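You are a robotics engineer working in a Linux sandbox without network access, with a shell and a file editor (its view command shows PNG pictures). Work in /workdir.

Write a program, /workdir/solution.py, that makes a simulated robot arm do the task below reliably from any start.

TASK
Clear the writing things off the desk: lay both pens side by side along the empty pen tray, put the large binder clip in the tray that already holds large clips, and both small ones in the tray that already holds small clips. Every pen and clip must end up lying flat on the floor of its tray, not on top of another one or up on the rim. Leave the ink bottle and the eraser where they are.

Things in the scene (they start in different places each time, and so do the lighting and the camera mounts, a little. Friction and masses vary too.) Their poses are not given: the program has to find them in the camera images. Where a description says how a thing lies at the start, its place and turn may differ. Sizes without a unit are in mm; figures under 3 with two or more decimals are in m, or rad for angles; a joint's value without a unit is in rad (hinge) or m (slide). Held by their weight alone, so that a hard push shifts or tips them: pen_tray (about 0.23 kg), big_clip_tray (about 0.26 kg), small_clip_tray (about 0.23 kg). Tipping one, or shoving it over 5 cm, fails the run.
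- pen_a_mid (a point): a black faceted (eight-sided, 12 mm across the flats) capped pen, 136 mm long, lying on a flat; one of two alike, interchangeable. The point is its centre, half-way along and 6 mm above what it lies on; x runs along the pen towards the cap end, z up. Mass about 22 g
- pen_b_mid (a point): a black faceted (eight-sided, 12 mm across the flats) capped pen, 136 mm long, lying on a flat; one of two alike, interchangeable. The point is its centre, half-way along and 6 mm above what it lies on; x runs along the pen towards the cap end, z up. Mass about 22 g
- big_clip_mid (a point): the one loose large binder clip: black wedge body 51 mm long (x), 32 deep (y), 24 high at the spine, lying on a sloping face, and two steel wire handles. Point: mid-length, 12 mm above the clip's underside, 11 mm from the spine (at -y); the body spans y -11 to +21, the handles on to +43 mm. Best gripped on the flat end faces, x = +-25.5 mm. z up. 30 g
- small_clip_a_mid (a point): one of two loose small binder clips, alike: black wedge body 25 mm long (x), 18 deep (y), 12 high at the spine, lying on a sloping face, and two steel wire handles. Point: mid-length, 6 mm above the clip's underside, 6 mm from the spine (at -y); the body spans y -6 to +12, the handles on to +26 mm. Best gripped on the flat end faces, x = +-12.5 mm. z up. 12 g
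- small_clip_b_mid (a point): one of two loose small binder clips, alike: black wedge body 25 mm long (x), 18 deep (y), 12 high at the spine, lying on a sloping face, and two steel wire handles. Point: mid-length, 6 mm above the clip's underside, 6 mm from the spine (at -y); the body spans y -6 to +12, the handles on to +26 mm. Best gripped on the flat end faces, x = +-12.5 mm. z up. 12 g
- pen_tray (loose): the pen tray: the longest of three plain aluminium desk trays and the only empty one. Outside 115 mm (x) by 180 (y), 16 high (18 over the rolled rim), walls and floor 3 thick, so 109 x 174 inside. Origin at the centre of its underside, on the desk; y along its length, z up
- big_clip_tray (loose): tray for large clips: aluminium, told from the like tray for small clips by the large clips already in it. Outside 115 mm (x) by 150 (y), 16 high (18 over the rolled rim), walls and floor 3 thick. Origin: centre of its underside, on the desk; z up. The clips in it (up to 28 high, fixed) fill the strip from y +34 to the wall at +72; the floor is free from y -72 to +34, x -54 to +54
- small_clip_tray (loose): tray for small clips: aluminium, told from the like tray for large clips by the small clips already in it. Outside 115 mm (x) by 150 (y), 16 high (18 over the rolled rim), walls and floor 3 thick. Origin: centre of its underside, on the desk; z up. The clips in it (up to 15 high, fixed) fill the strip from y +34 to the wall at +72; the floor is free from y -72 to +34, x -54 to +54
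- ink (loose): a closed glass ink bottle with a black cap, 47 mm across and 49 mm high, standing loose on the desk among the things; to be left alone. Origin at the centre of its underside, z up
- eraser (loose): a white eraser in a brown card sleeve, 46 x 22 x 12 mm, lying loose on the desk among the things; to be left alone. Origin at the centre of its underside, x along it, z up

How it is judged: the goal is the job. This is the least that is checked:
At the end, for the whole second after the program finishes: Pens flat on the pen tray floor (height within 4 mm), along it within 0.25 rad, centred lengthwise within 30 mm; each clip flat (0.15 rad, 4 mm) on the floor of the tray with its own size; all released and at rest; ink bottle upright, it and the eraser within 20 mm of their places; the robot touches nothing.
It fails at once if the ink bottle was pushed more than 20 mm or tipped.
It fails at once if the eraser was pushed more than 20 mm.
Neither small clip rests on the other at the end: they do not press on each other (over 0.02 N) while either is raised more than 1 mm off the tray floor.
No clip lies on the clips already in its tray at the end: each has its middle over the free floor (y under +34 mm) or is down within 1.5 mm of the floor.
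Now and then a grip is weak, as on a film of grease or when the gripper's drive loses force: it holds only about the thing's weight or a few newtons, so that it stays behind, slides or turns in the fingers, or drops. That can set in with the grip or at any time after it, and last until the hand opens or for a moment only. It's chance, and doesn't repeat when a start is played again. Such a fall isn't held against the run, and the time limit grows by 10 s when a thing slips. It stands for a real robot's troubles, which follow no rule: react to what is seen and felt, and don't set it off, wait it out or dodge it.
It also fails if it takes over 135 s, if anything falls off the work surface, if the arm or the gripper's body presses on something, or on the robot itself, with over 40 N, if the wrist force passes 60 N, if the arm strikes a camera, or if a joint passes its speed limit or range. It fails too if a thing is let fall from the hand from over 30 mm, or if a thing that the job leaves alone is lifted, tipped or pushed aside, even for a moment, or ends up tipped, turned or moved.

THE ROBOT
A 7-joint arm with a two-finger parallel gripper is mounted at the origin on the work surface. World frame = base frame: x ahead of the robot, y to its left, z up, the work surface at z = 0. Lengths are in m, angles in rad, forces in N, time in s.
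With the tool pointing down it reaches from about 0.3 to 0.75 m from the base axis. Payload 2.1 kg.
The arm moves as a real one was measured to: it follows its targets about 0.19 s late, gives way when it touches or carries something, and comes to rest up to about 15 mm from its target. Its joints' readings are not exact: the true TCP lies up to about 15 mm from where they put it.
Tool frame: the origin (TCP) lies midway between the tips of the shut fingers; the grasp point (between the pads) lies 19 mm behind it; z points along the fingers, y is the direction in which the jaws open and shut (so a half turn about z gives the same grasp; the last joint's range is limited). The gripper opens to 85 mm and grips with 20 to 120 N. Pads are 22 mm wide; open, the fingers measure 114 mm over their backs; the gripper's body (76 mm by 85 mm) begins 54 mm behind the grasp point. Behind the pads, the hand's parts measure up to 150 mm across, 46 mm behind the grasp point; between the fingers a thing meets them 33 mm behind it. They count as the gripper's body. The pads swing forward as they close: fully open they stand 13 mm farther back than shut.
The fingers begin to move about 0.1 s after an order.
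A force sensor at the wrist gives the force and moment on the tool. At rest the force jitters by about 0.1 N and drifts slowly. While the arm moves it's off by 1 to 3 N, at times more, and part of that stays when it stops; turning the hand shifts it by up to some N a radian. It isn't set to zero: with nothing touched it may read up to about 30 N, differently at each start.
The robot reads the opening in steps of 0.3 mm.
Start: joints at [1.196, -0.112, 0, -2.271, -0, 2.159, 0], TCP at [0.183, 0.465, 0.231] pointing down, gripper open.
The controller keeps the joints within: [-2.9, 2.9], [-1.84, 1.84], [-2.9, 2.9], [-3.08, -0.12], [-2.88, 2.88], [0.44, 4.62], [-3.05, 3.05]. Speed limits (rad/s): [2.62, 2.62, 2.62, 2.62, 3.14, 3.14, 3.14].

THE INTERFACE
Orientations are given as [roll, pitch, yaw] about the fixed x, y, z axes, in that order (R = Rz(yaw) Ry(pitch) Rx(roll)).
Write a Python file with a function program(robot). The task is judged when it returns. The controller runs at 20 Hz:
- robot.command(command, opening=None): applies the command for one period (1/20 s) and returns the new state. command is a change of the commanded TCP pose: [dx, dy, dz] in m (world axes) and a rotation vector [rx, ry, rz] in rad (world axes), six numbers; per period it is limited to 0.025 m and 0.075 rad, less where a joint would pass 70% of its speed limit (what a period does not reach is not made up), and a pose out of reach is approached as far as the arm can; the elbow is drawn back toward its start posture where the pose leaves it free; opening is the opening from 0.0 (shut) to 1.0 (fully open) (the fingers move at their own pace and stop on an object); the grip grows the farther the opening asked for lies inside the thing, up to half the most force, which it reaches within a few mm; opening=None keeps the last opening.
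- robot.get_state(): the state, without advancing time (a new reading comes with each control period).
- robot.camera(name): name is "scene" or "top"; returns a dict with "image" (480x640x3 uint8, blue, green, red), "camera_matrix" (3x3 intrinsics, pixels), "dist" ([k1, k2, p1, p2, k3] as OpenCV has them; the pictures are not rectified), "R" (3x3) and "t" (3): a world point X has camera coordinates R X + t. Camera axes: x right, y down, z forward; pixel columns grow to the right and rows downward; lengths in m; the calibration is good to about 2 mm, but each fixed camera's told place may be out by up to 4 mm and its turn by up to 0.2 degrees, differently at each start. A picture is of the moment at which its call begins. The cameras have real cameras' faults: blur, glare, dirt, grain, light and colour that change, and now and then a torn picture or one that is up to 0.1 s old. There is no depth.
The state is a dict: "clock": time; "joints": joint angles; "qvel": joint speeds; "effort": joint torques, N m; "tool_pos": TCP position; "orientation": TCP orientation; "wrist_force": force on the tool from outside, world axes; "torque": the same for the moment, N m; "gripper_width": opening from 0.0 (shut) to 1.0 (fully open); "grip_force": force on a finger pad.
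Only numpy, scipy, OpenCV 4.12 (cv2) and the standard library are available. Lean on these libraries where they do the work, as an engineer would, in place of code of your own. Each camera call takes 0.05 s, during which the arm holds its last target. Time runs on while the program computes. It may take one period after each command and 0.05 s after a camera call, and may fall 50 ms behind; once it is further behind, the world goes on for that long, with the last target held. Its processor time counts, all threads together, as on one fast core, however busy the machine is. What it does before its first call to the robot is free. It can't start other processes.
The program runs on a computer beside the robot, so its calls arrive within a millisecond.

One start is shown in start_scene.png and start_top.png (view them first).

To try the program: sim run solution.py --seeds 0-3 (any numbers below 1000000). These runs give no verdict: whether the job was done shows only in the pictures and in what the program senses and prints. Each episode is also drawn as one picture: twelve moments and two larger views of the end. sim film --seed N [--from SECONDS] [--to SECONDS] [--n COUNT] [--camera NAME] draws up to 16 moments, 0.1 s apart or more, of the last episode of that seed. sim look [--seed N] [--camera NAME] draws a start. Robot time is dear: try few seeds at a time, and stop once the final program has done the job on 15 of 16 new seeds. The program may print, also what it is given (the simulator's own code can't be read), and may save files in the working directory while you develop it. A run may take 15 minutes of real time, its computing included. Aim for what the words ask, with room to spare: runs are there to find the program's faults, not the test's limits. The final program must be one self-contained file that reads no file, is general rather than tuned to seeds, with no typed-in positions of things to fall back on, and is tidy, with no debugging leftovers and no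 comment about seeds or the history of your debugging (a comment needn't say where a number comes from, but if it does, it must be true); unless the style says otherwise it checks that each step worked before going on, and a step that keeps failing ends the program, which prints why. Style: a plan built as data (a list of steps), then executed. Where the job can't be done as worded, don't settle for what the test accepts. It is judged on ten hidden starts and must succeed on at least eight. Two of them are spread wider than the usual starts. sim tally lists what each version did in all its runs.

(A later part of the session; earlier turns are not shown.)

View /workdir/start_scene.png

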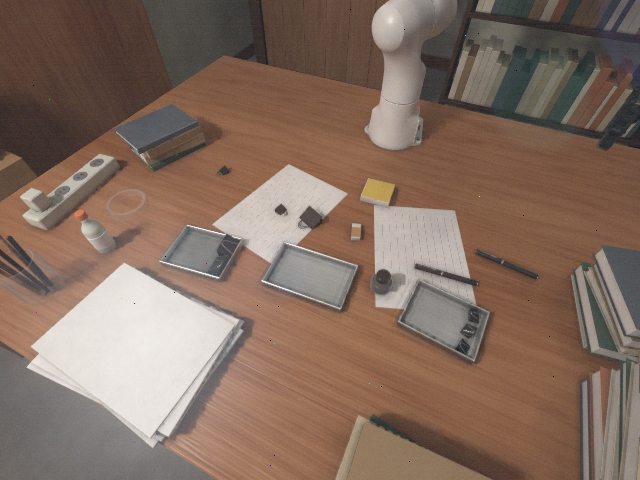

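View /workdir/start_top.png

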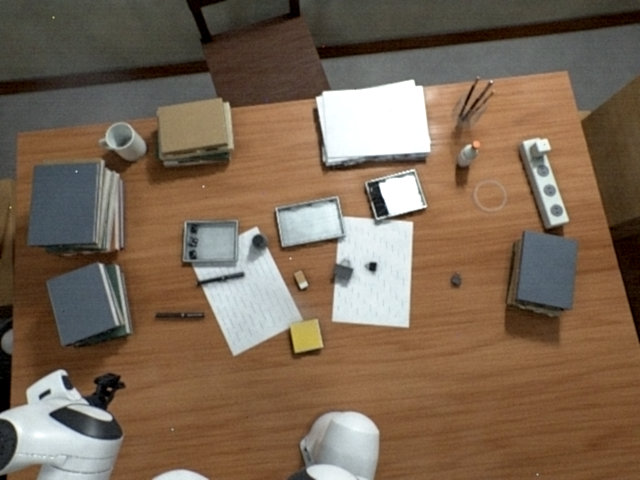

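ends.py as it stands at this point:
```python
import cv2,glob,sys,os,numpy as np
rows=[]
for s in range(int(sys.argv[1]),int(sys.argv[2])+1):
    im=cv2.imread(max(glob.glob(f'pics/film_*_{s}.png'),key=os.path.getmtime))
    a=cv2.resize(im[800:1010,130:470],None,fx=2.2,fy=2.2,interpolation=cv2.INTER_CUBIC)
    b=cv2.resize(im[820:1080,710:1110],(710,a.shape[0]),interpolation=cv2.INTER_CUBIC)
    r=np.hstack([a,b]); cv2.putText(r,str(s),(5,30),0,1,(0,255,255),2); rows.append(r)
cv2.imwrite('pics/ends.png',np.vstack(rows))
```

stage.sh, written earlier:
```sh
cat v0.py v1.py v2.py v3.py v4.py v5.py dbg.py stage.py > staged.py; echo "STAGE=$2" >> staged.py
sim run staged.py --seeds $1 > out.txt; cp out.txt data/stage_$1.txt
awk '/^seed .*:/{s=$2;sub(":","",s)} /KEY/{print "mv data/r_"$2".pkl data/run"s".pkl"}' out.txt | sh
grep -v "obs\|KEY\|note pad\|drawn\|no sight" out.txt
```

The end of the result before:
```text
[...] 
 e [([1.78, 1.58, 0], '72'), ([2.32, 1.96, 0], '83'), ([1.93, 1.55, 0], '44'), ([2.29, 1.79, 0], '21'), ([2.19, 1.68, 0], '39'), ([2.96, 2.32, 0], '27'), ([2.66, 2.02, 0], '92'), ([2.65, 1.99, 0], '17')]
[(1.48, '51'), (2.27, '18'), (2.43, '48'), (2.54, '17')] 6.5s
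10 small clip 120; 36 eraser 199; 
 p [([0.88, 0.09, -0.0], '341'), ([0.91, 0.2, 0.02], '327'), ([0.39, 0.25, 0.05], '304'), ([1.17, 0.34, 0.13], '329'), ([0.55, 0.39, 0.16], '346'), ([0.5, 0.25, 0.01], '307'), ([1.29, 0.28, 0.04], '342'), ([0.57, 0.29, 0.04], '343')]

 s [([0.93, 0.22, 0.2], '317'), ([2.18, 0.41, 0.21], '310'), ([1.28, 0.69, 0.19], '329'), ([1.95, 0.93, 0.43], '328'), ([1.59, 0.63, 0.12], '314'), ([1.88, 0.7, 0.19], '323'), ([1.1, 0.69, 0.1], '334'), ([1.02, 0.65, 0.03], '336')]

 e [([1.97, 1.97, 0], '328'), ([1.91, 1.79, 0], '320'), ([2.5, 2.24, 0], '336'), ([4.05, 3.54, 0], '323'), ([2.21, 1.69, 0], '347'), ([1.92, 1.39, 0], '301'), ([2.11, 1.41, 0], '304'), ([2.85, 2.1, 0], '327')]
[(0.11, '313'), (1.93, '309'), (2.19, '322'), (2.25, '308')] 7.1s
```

```bash
cd /workdir; python3 - <<'E'
import cv2,numpy as np
a=cv2.imread('pics/o0.png');b=cv2.imread('pics/o1.png')
cv2.imwrite('pics/show.png',np.hstack([a[528:704,616:1232],b[704:880,:616]]))
E
cat >> stage.py <<'E'
_find = find_things
def find_things(sights, trays):
    things = _find(sights, trays)
    if 'phantom' in STAGE:
        [t for t in things if t.shape is SMALL_CLIP][0].pose = np.array(STAGE['phantom'])
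    return things
E
sh stage.sh 209 '{"phantom":(0.36,0.36,0.3)}'
```

View /workdir/pics/show.png

```text
seed 209: ran (82.87 s, 6.87 s of it while the program computed)
  peaks (forces smoothed over 0.04 s; joint_speed as a share of its limit): {'wrist_N': 11.74, 'joint_speed': 0.62}
  printed:
      0.1 s  survey
      4.7 s  calibrate
     10.2 s  pick small clip
       grasp [-0.  1.] 45 100
       grip 0.0 0 [0.4 0.5 1.7]
             pick small clip failed: the fingers closed to 0 mm, not 25 mm
     14.5 s  let_go
     15.4 s  inspect
       seen pen [ 0.407 -0.207  1.964] [0. 0. 0.] 0.81 0.0 True [-248.  -17.]
       seen pen [0.446 0.081 2.058] [0. 0. 0.] 0.4 0.0 True [-253.  274.]
       seen big clip [0.445 0.222 0.347] [0. 0. 0.] 2.59 0.0 True [-199.  178.]
       seen small clip [ 0.335 -0.276 -0.321] [  1.   1. -64.] 0.73 0.0 True [-304. -527.]
       seen small clip [0.456 0.409 2.004] [  96.   49. 1704.] 1.0 0.0 True [-90. 136.]
     20.4 s  pick small clip
       grasp [-0.  1.] 45 31
       grip 22.3 59 [0.6 0.3 2.6]
     26.4 s  place small clip
       down -0.6 22.3 60 [-0.9 -0.6  8.9]
     32.2 s  pick big clip
       grasp [0. 0.] 71 19
       grip 49.2 63 [1.7 1.4 3.2]
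     37.7 s  place big clip
       down -0.2 49.2 64 [0.6 0.  4.3]
     43.7 s  pick pen
       grasp [0. 0.] 32 32
       grip 9.5 60 [0.9 0.1 2.1]
     49.3 s  place pen
       down 1.0 9.5 60 [-0.6 -0.   4.7]
     55.1 s  pick pen
       grasp [0. 0.] 32 46
       grip 9.5 60 [ 0.8 -0.2  2.4]
     60.9 s  place pen
       down 1.1 9.5 60 [-1.1  0.9  7.3]
     66.5 s  pick small clip
       grasp [0. 1.] 45 100
       grip 22.3 59 [ 1.1 -0.7  2.4]
     72.2 s  place small clip
       down 0.9 22.3 59 [0.2 0.1 5.2]
     78.7 s  inspect
       seen pen [ 0.674 -0.228  1.438] [ 1.  2. 17.] 0.71 0.003 True [19.  2.]
       seen pen [ 0.638 -0.221  1.457] [ 1.  4. 36.] 0.68 0.003 True [-17.   4.]
       seen big clip [0.658 0.024 0.009] [  1.   1. -53.] 1.77 0.003 True [  1. -33.]
       seen small clip [0.556 0.264 1.703] [ 3. -2. -6.] 1.95 0.003 True [-11. -22.]
       seen small clip [0.602 0.274 1.721] [ 3.  1. 12.] 1.7 0.003 True [ 35. -18.]
    Done: both pens and all three clips were seen in their trays.
1 run
```

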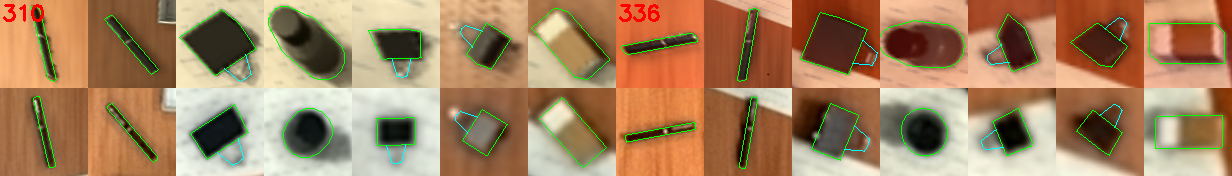

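```bash
cd /workdir; cat v0.py v1.py v2.py v3.py v4.py v5.py | grep -v '#DBG' > solution.py; awk 'length>120' solution.py; grep -n -i "DBG\|seed\|open(" solution.py; md5sum solution.py
cat > fin.sh <<'E'
sim run solution.py --seeds $1-$2 > data/final_$1.txt; grep "^seed.*:.*(\|peaks\|failed\|Done\|Giving\|rror" data/final_$1.txt; python3 ends.py $1 $2
E
sh fin.sh 220 223
```

View /workdir/pics/ends.png

```text
5613d37c3d4035a957042a68f0aa6430  solution.py
seed 220: ran (72.28 s, 6.67 s of it while the program computed)
  peaks (forces smoothed over 0.04 s; joint_speed as a share of its limit): {'wrist_N': 9.45, 'joint_speed': 0.52}
    Done: both pens and all three clips were seen in their trays.
seed 221: ran (74.93 s, 6.38 s of it while the program computed)
  peaks (forces smoothed over 0.04 s; joint_speed as a share of its limit): {'wrist_N': 10.21, 'joint_speed': 0.57}
    Done: both pens and all three clips were seen in their trays.
seed 222: ran (76.33 s, 7.22 s of it while the program computed)
  peaks (forces smoothed over 0.04 s; joint_speed as a share of its limit): {'wrist_N': 10.37, 'joint_speed': 0.55}
    Done: both pens and all three clips were seen in their trays.
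seed 223: ran (71.6 s, 6.25 s of it while the program computed)
  peaks (forces smoothed over 0.04 s; joint_speed as a share of its limit): {'wrist_N': 9.17, 'joint_speed': 0.58}
    Done: both pens and all three clips were seen in their trays.
```

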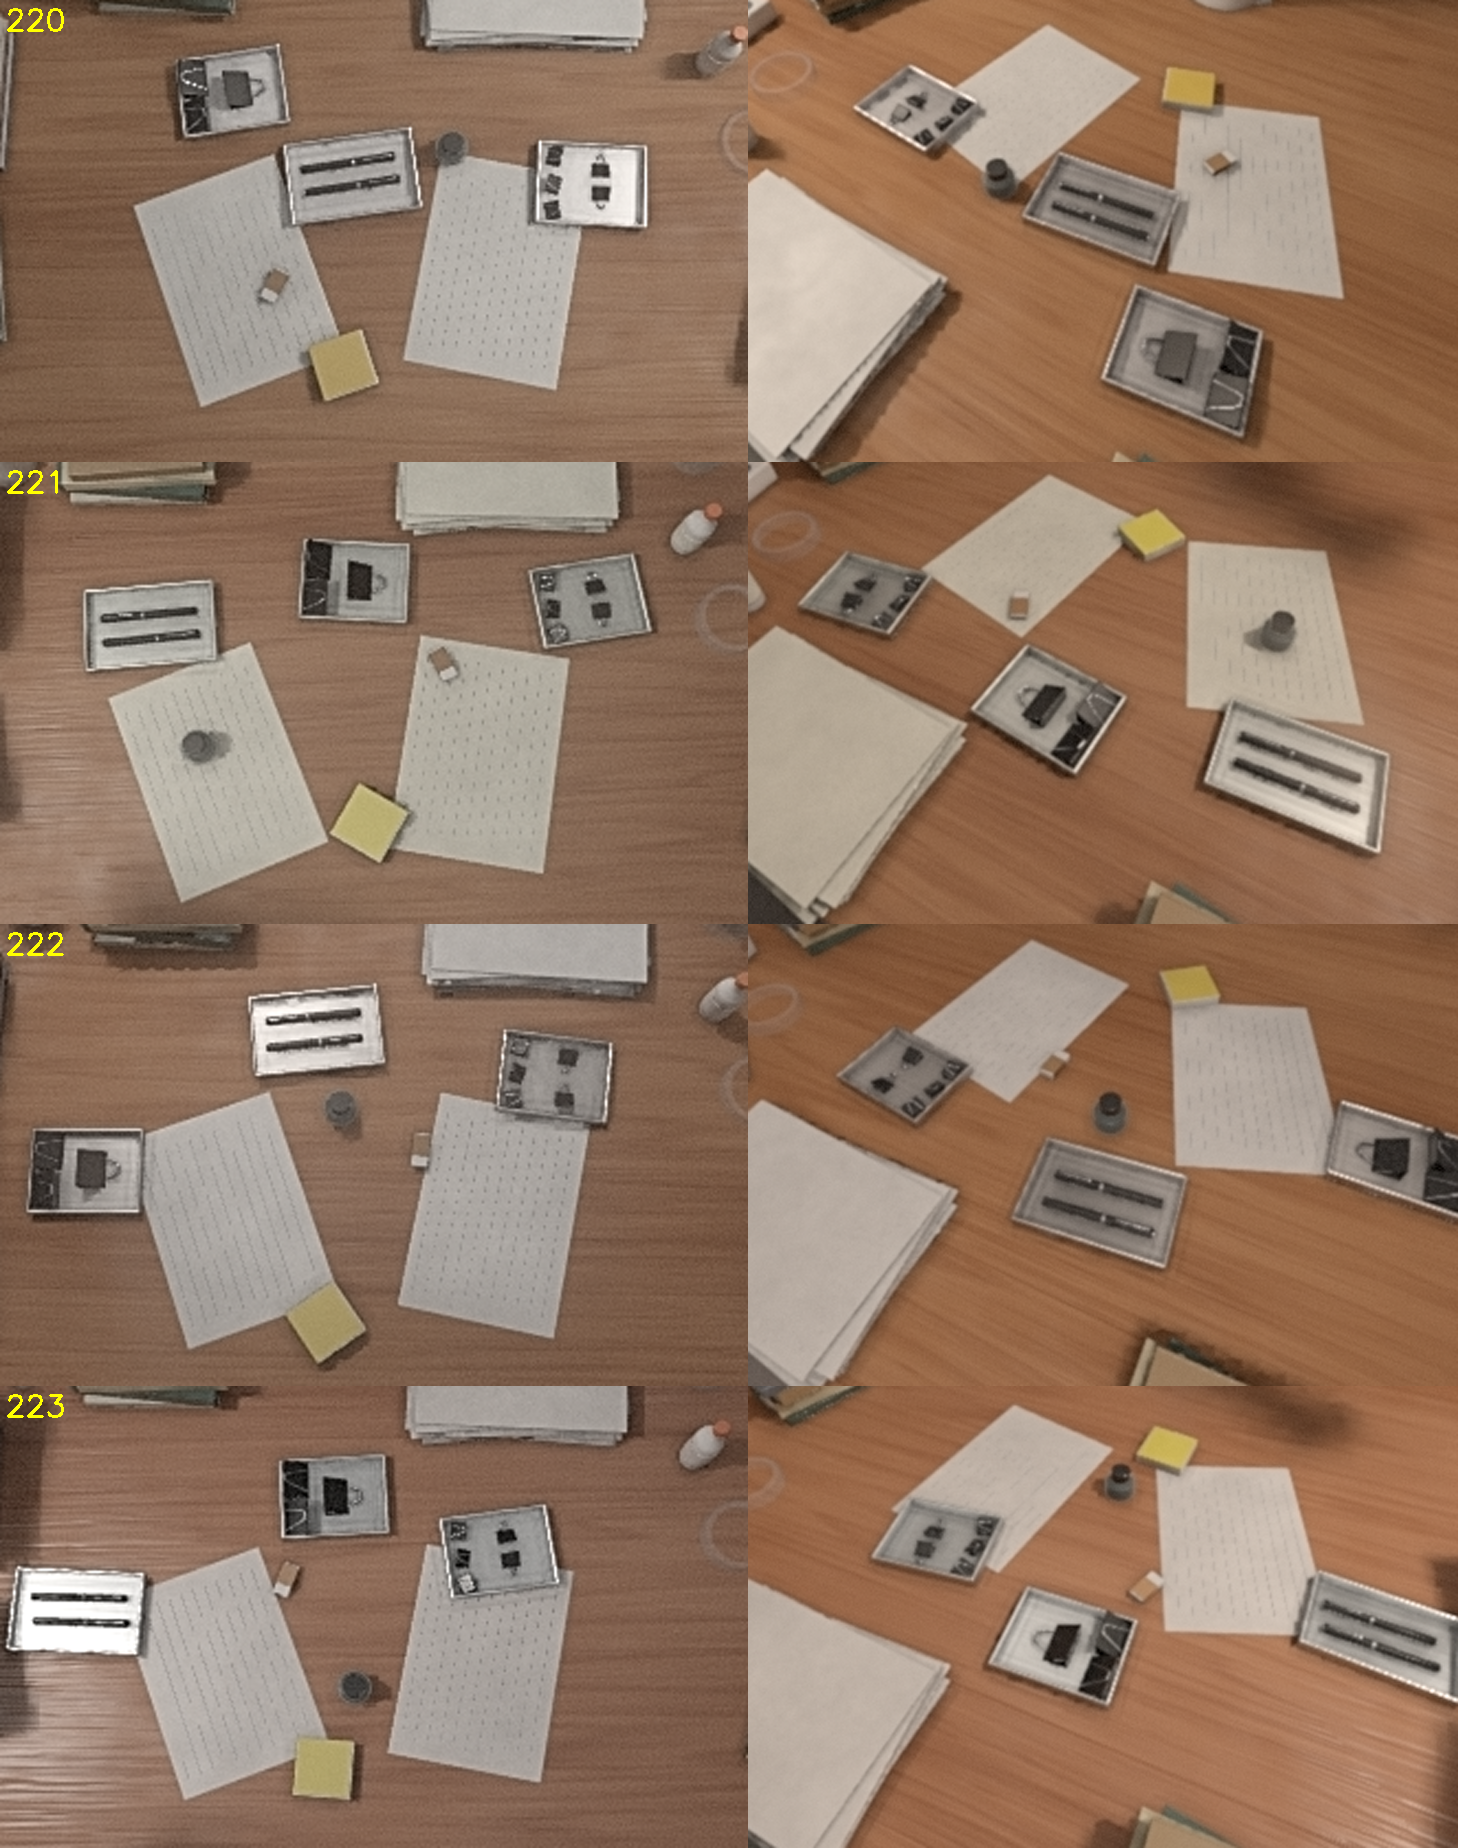

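```bash
cd /workdir; sh fin.sh 224 227
```

View /workdir/pics/ends.png

```text
seed 224: ran (80.88 s, 6.08 s of it while the program computed)
  peaks (forces smoothed over 0.04 s; joint_speed as a share of its limit): {'wrist_N': 9.83, 'joint_speed': 0.63}
    Done: both pens and all three clips were seen in their trays.
seed 225: ran (76.4 s, 6.3 s of it while the program computed)
  peaks (forces smoothed over 0.04 s; joint_speed as a share of its limit): {'wrist_N': 10.31, 'joint_speed': 0.61}
    Done: both pens and all three clips were seen in their trays.
seed 226: ran (75.56 s, 6.66 s of it while the program computed)
  peaks (forces smoothed over 0.04 s; joint_speed as a share of its limit): {'wrist_N': 9.95, 'joint_speed': 0.61}
    Done: both pens and all three clips were seen in their trays.
seed 227: ran (74.85 s, 6.05 s of it while the program computed)
  peaks (forces smoothed over 0.04 s; joint_speed as a share of its limit): {'wrist_N': 10.41, 'joint_speed': 0.62}
    Done: both pens and all three clips were seen in their trays.
```

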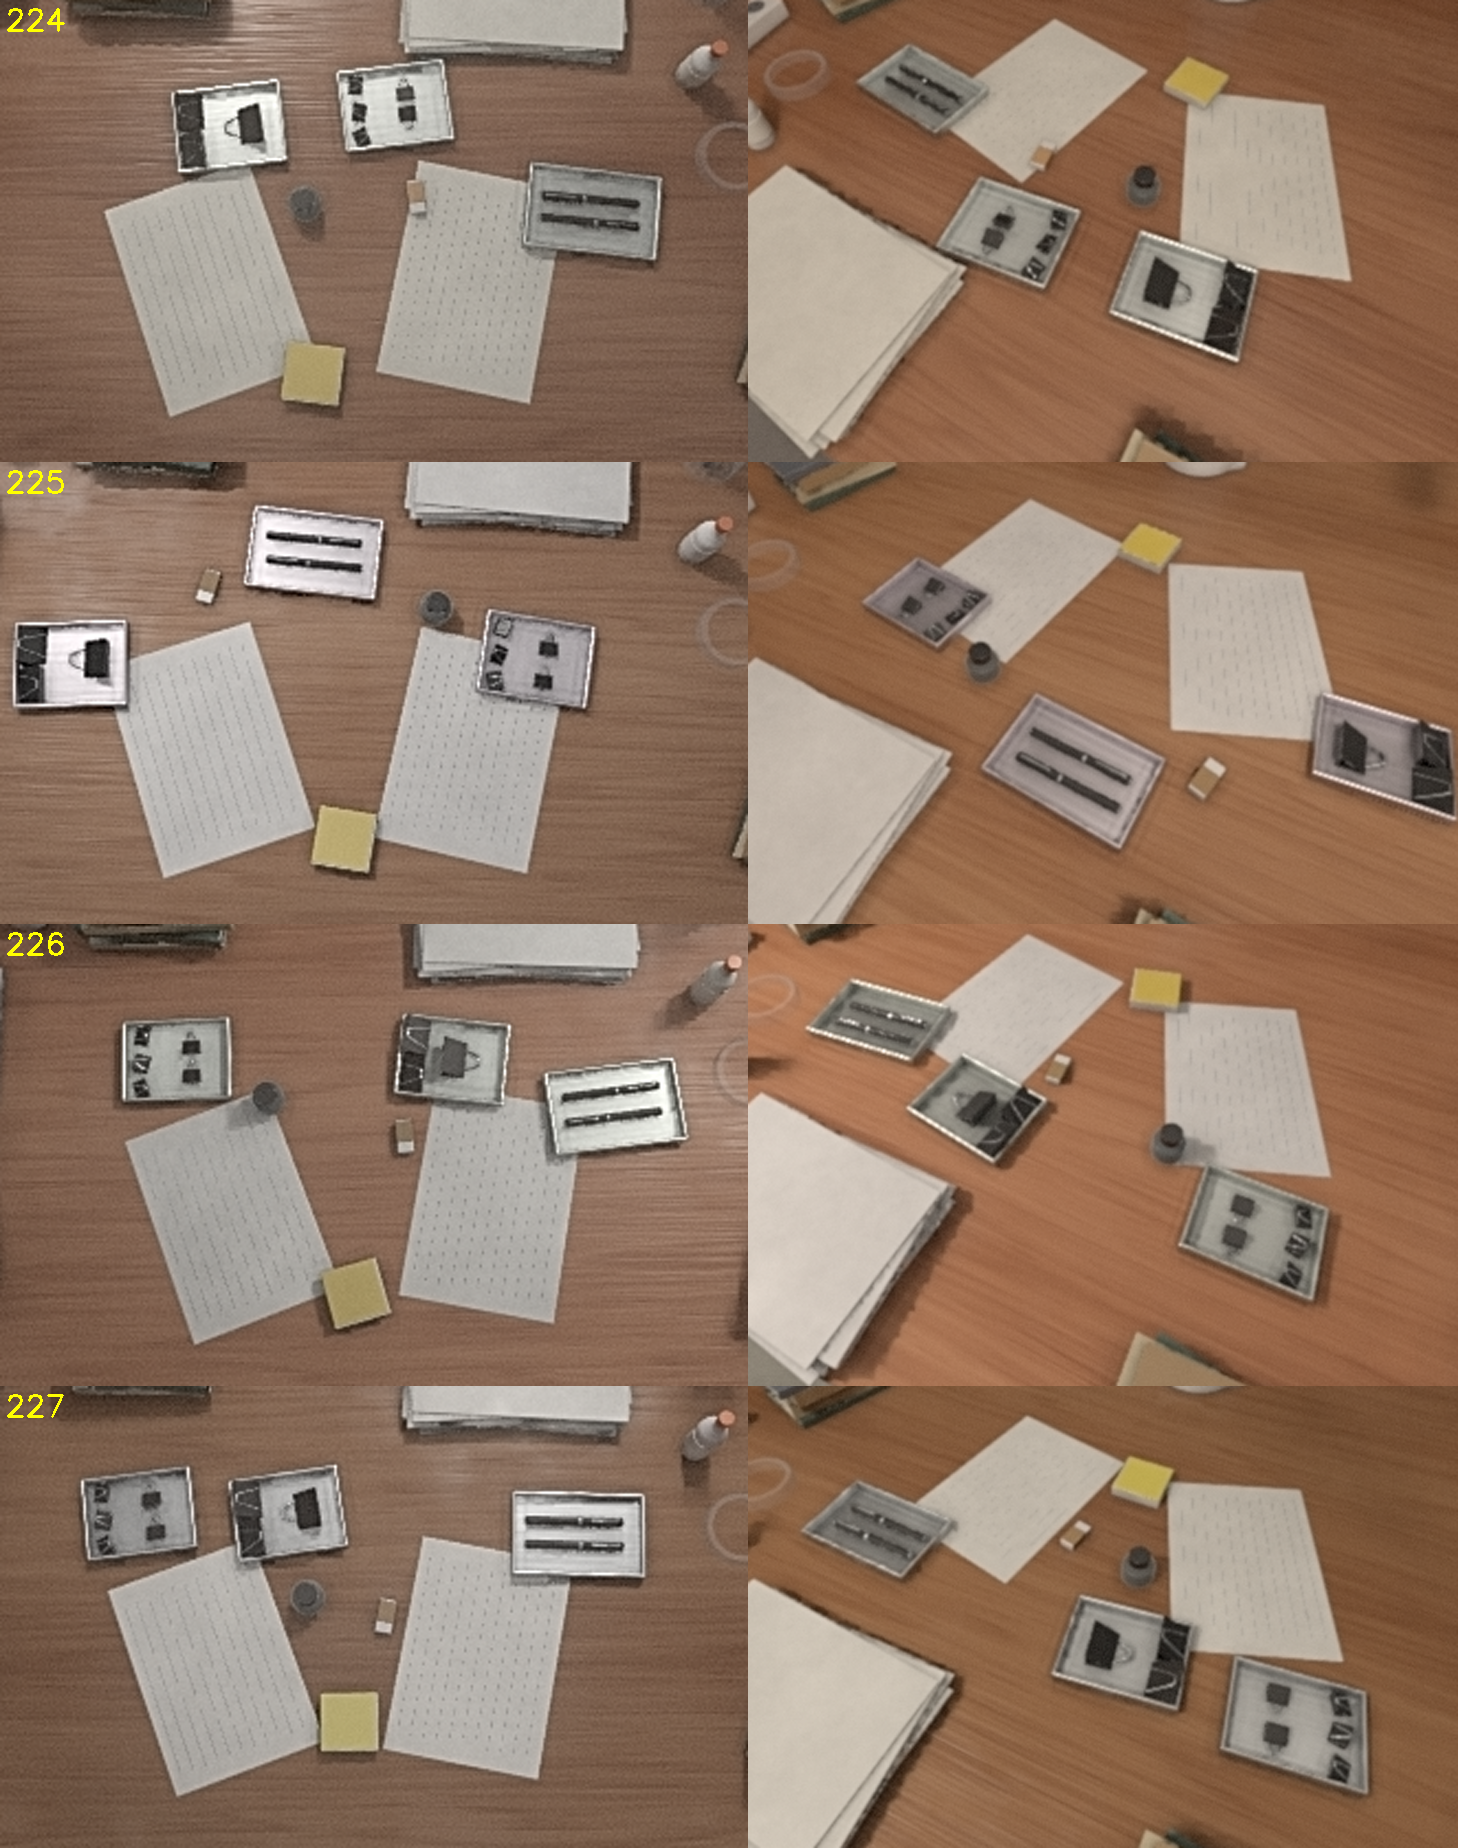

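```bash
cd /workdir; sh fin.sh 228 231
```

View /workdir/pics/ends.png

```text
seed 228: ran (74.45 s, 5.85 s of it while the program computed)
  peaks (forces smoothed over 0.04 s; joint_speed as a share of its limit): {'wrist_N': 10.89, 'joint_speed': 0.57}
    Done: both pens and all three clips were seen in their trays.
seed 229: ran (78.79 s, 5.69 s of it while the program computed)
  peaks (forces smoothed over 0.04 s; joint_speed as a share of its limit): {'wrist_N': 11.17, 'joint_speed': 0.56}
    Done: both pens and all three clips were seen in their trays.
seed 230: ran (75.26 s, 6.31 s of it while the program computed)
  peaks (forces smoothed over 0.04 s; joint_speed as a share of its limit): {'wrist_N': 9.62, 'joint_speed': 0.62}
    Done: both pens and all three clips were seen in their trays.
seed 231: ran (79.03 s, 5.83 s of it while the program computed)
  peaks (forces smoothed over 0.04 s; joint_speed as a share of its limit): {'wrist_N': 10.57, 'joint_speed': 0.63}
    Done: both pens and all three clips were seen in their trays.
```

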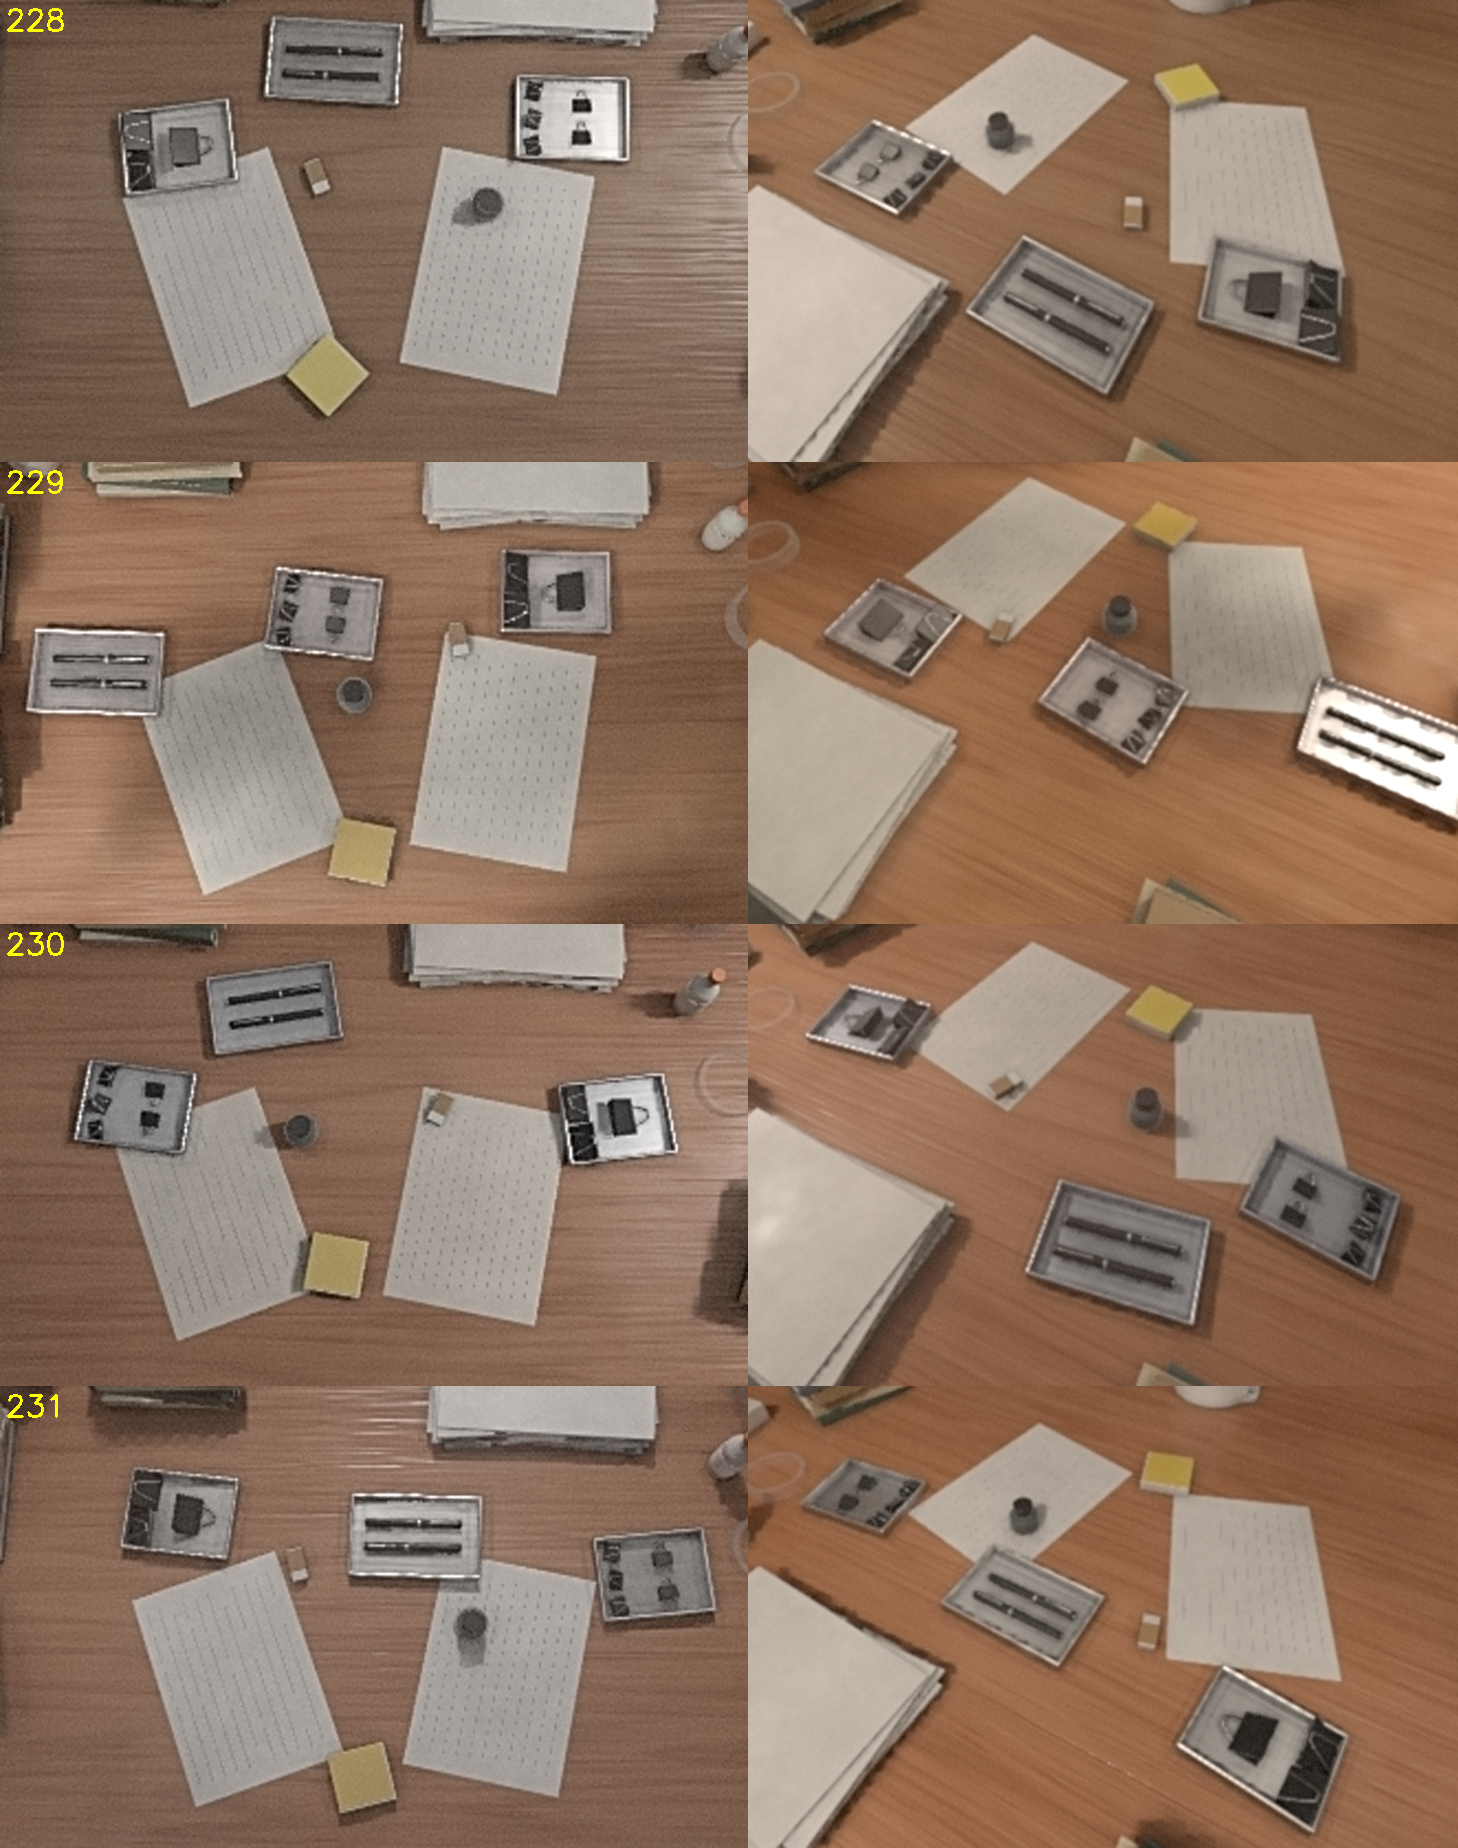

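```bash
cd /workdir; sh fin.sh 232 235; sim tally | tail -6; md5sum solution.py; grep -c "s  pick" data/final_22*.txt data/final_232.txt
```

View /workdir/pics/ends.png

```text
seed 232: ran (74.45 s, 6.4 s of it while the program computed)
  peaks (forces smoothed over 0.04 s; joint_speed as a share of its limit): {'wrist_N': 11.73, 'joint_speed': 0.56}
    Done: both pens and all three clips were seen in their trays.
seed 233: ran (75.86 s, 5.51 s of it while the program computed)
  peaks (forces smoothed over 0.04 s; joint_speed as a share of its limit): {'wrist_N': 10.25, 'joint_speed': 0.62}
    Done: both pens and all three clips were seen in their trays.
seed 234: ran (80.6 s, 6.15 s of it while the program computed)
  peaks (forces smoothed over 0.04 s; joint_speed as a share of its limit): {'wrist_N': 11.12, 'joint_speed': 0.62}
    Done: both pens and all three clips were seen in their trays.
seed 235: ran (73.58 s, 6.33 s of it while the program computed)
  peaks (forces smoothed over 0.04 s; joint_speed as a share of its limit): {'wrist_N': 11.58, 'joint_speed': 0.53}
    Done: both pens and all three clips were seen in their trays.
version 13, staged.py: 1 runs, on seeds 112; peak wrist force 9 N, highest fall 1 mm, largest shift of a thing to be left alone 0 mm
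version 14, staged.py: 1 runs, on seeds 111; peak wrist force 10 N, highest fall 1 mm, largest shift of a thing to be left alone 0 mm
version 15, staged.py: 1 runs, on seeds 112; peak wrist force 9 N, highest fall 1 mm, largest shift of a thing to be left alone 0 mm
version 16, solution.py: 12 runs, on seeds 200-211; peak wrist force 16 N, highest fall 0 mm, largest shift of a thing to be left alone 0 mm
version 17, staged.py: 1 runs, on seeds 209; peak wrist force 12 N, highest fall 0 mm, largest shift of a thing to be left alone 0 mm
version 18, solution.py as it stands: 16 runs, on seeds 220-235; peak wrist force 12 N, highest fall 0 mm, largest shift of a thing to be left alone 0 mm
5613d37c3d4035a957042a68f0aa6430  solution.py
data/final_220.txt:20
data/final_224.txt:20
data/final_228.txt:20
data/final_232.txt:20
```

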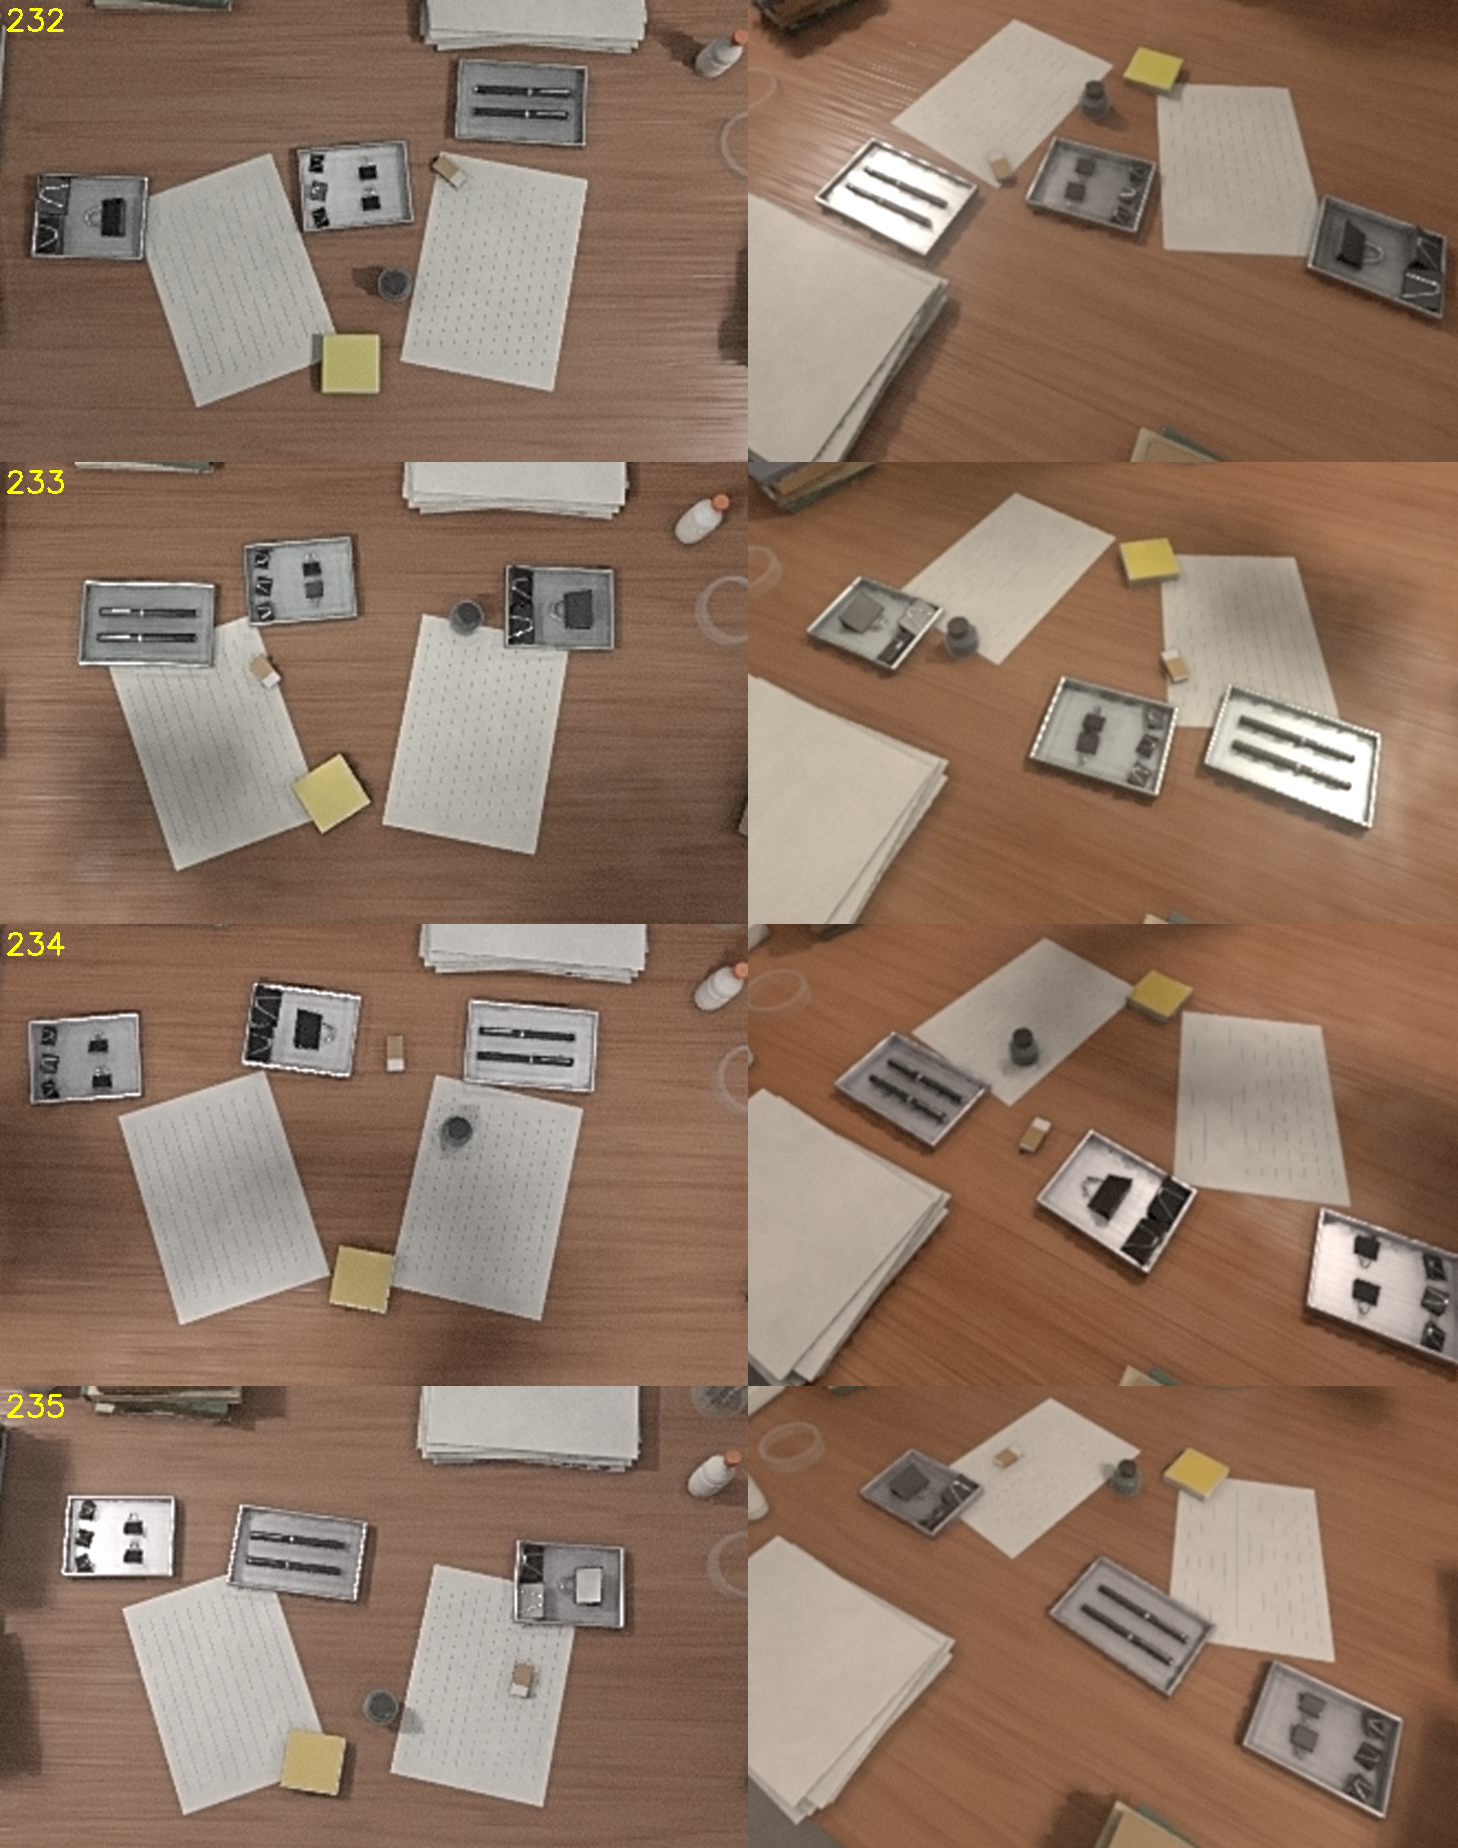

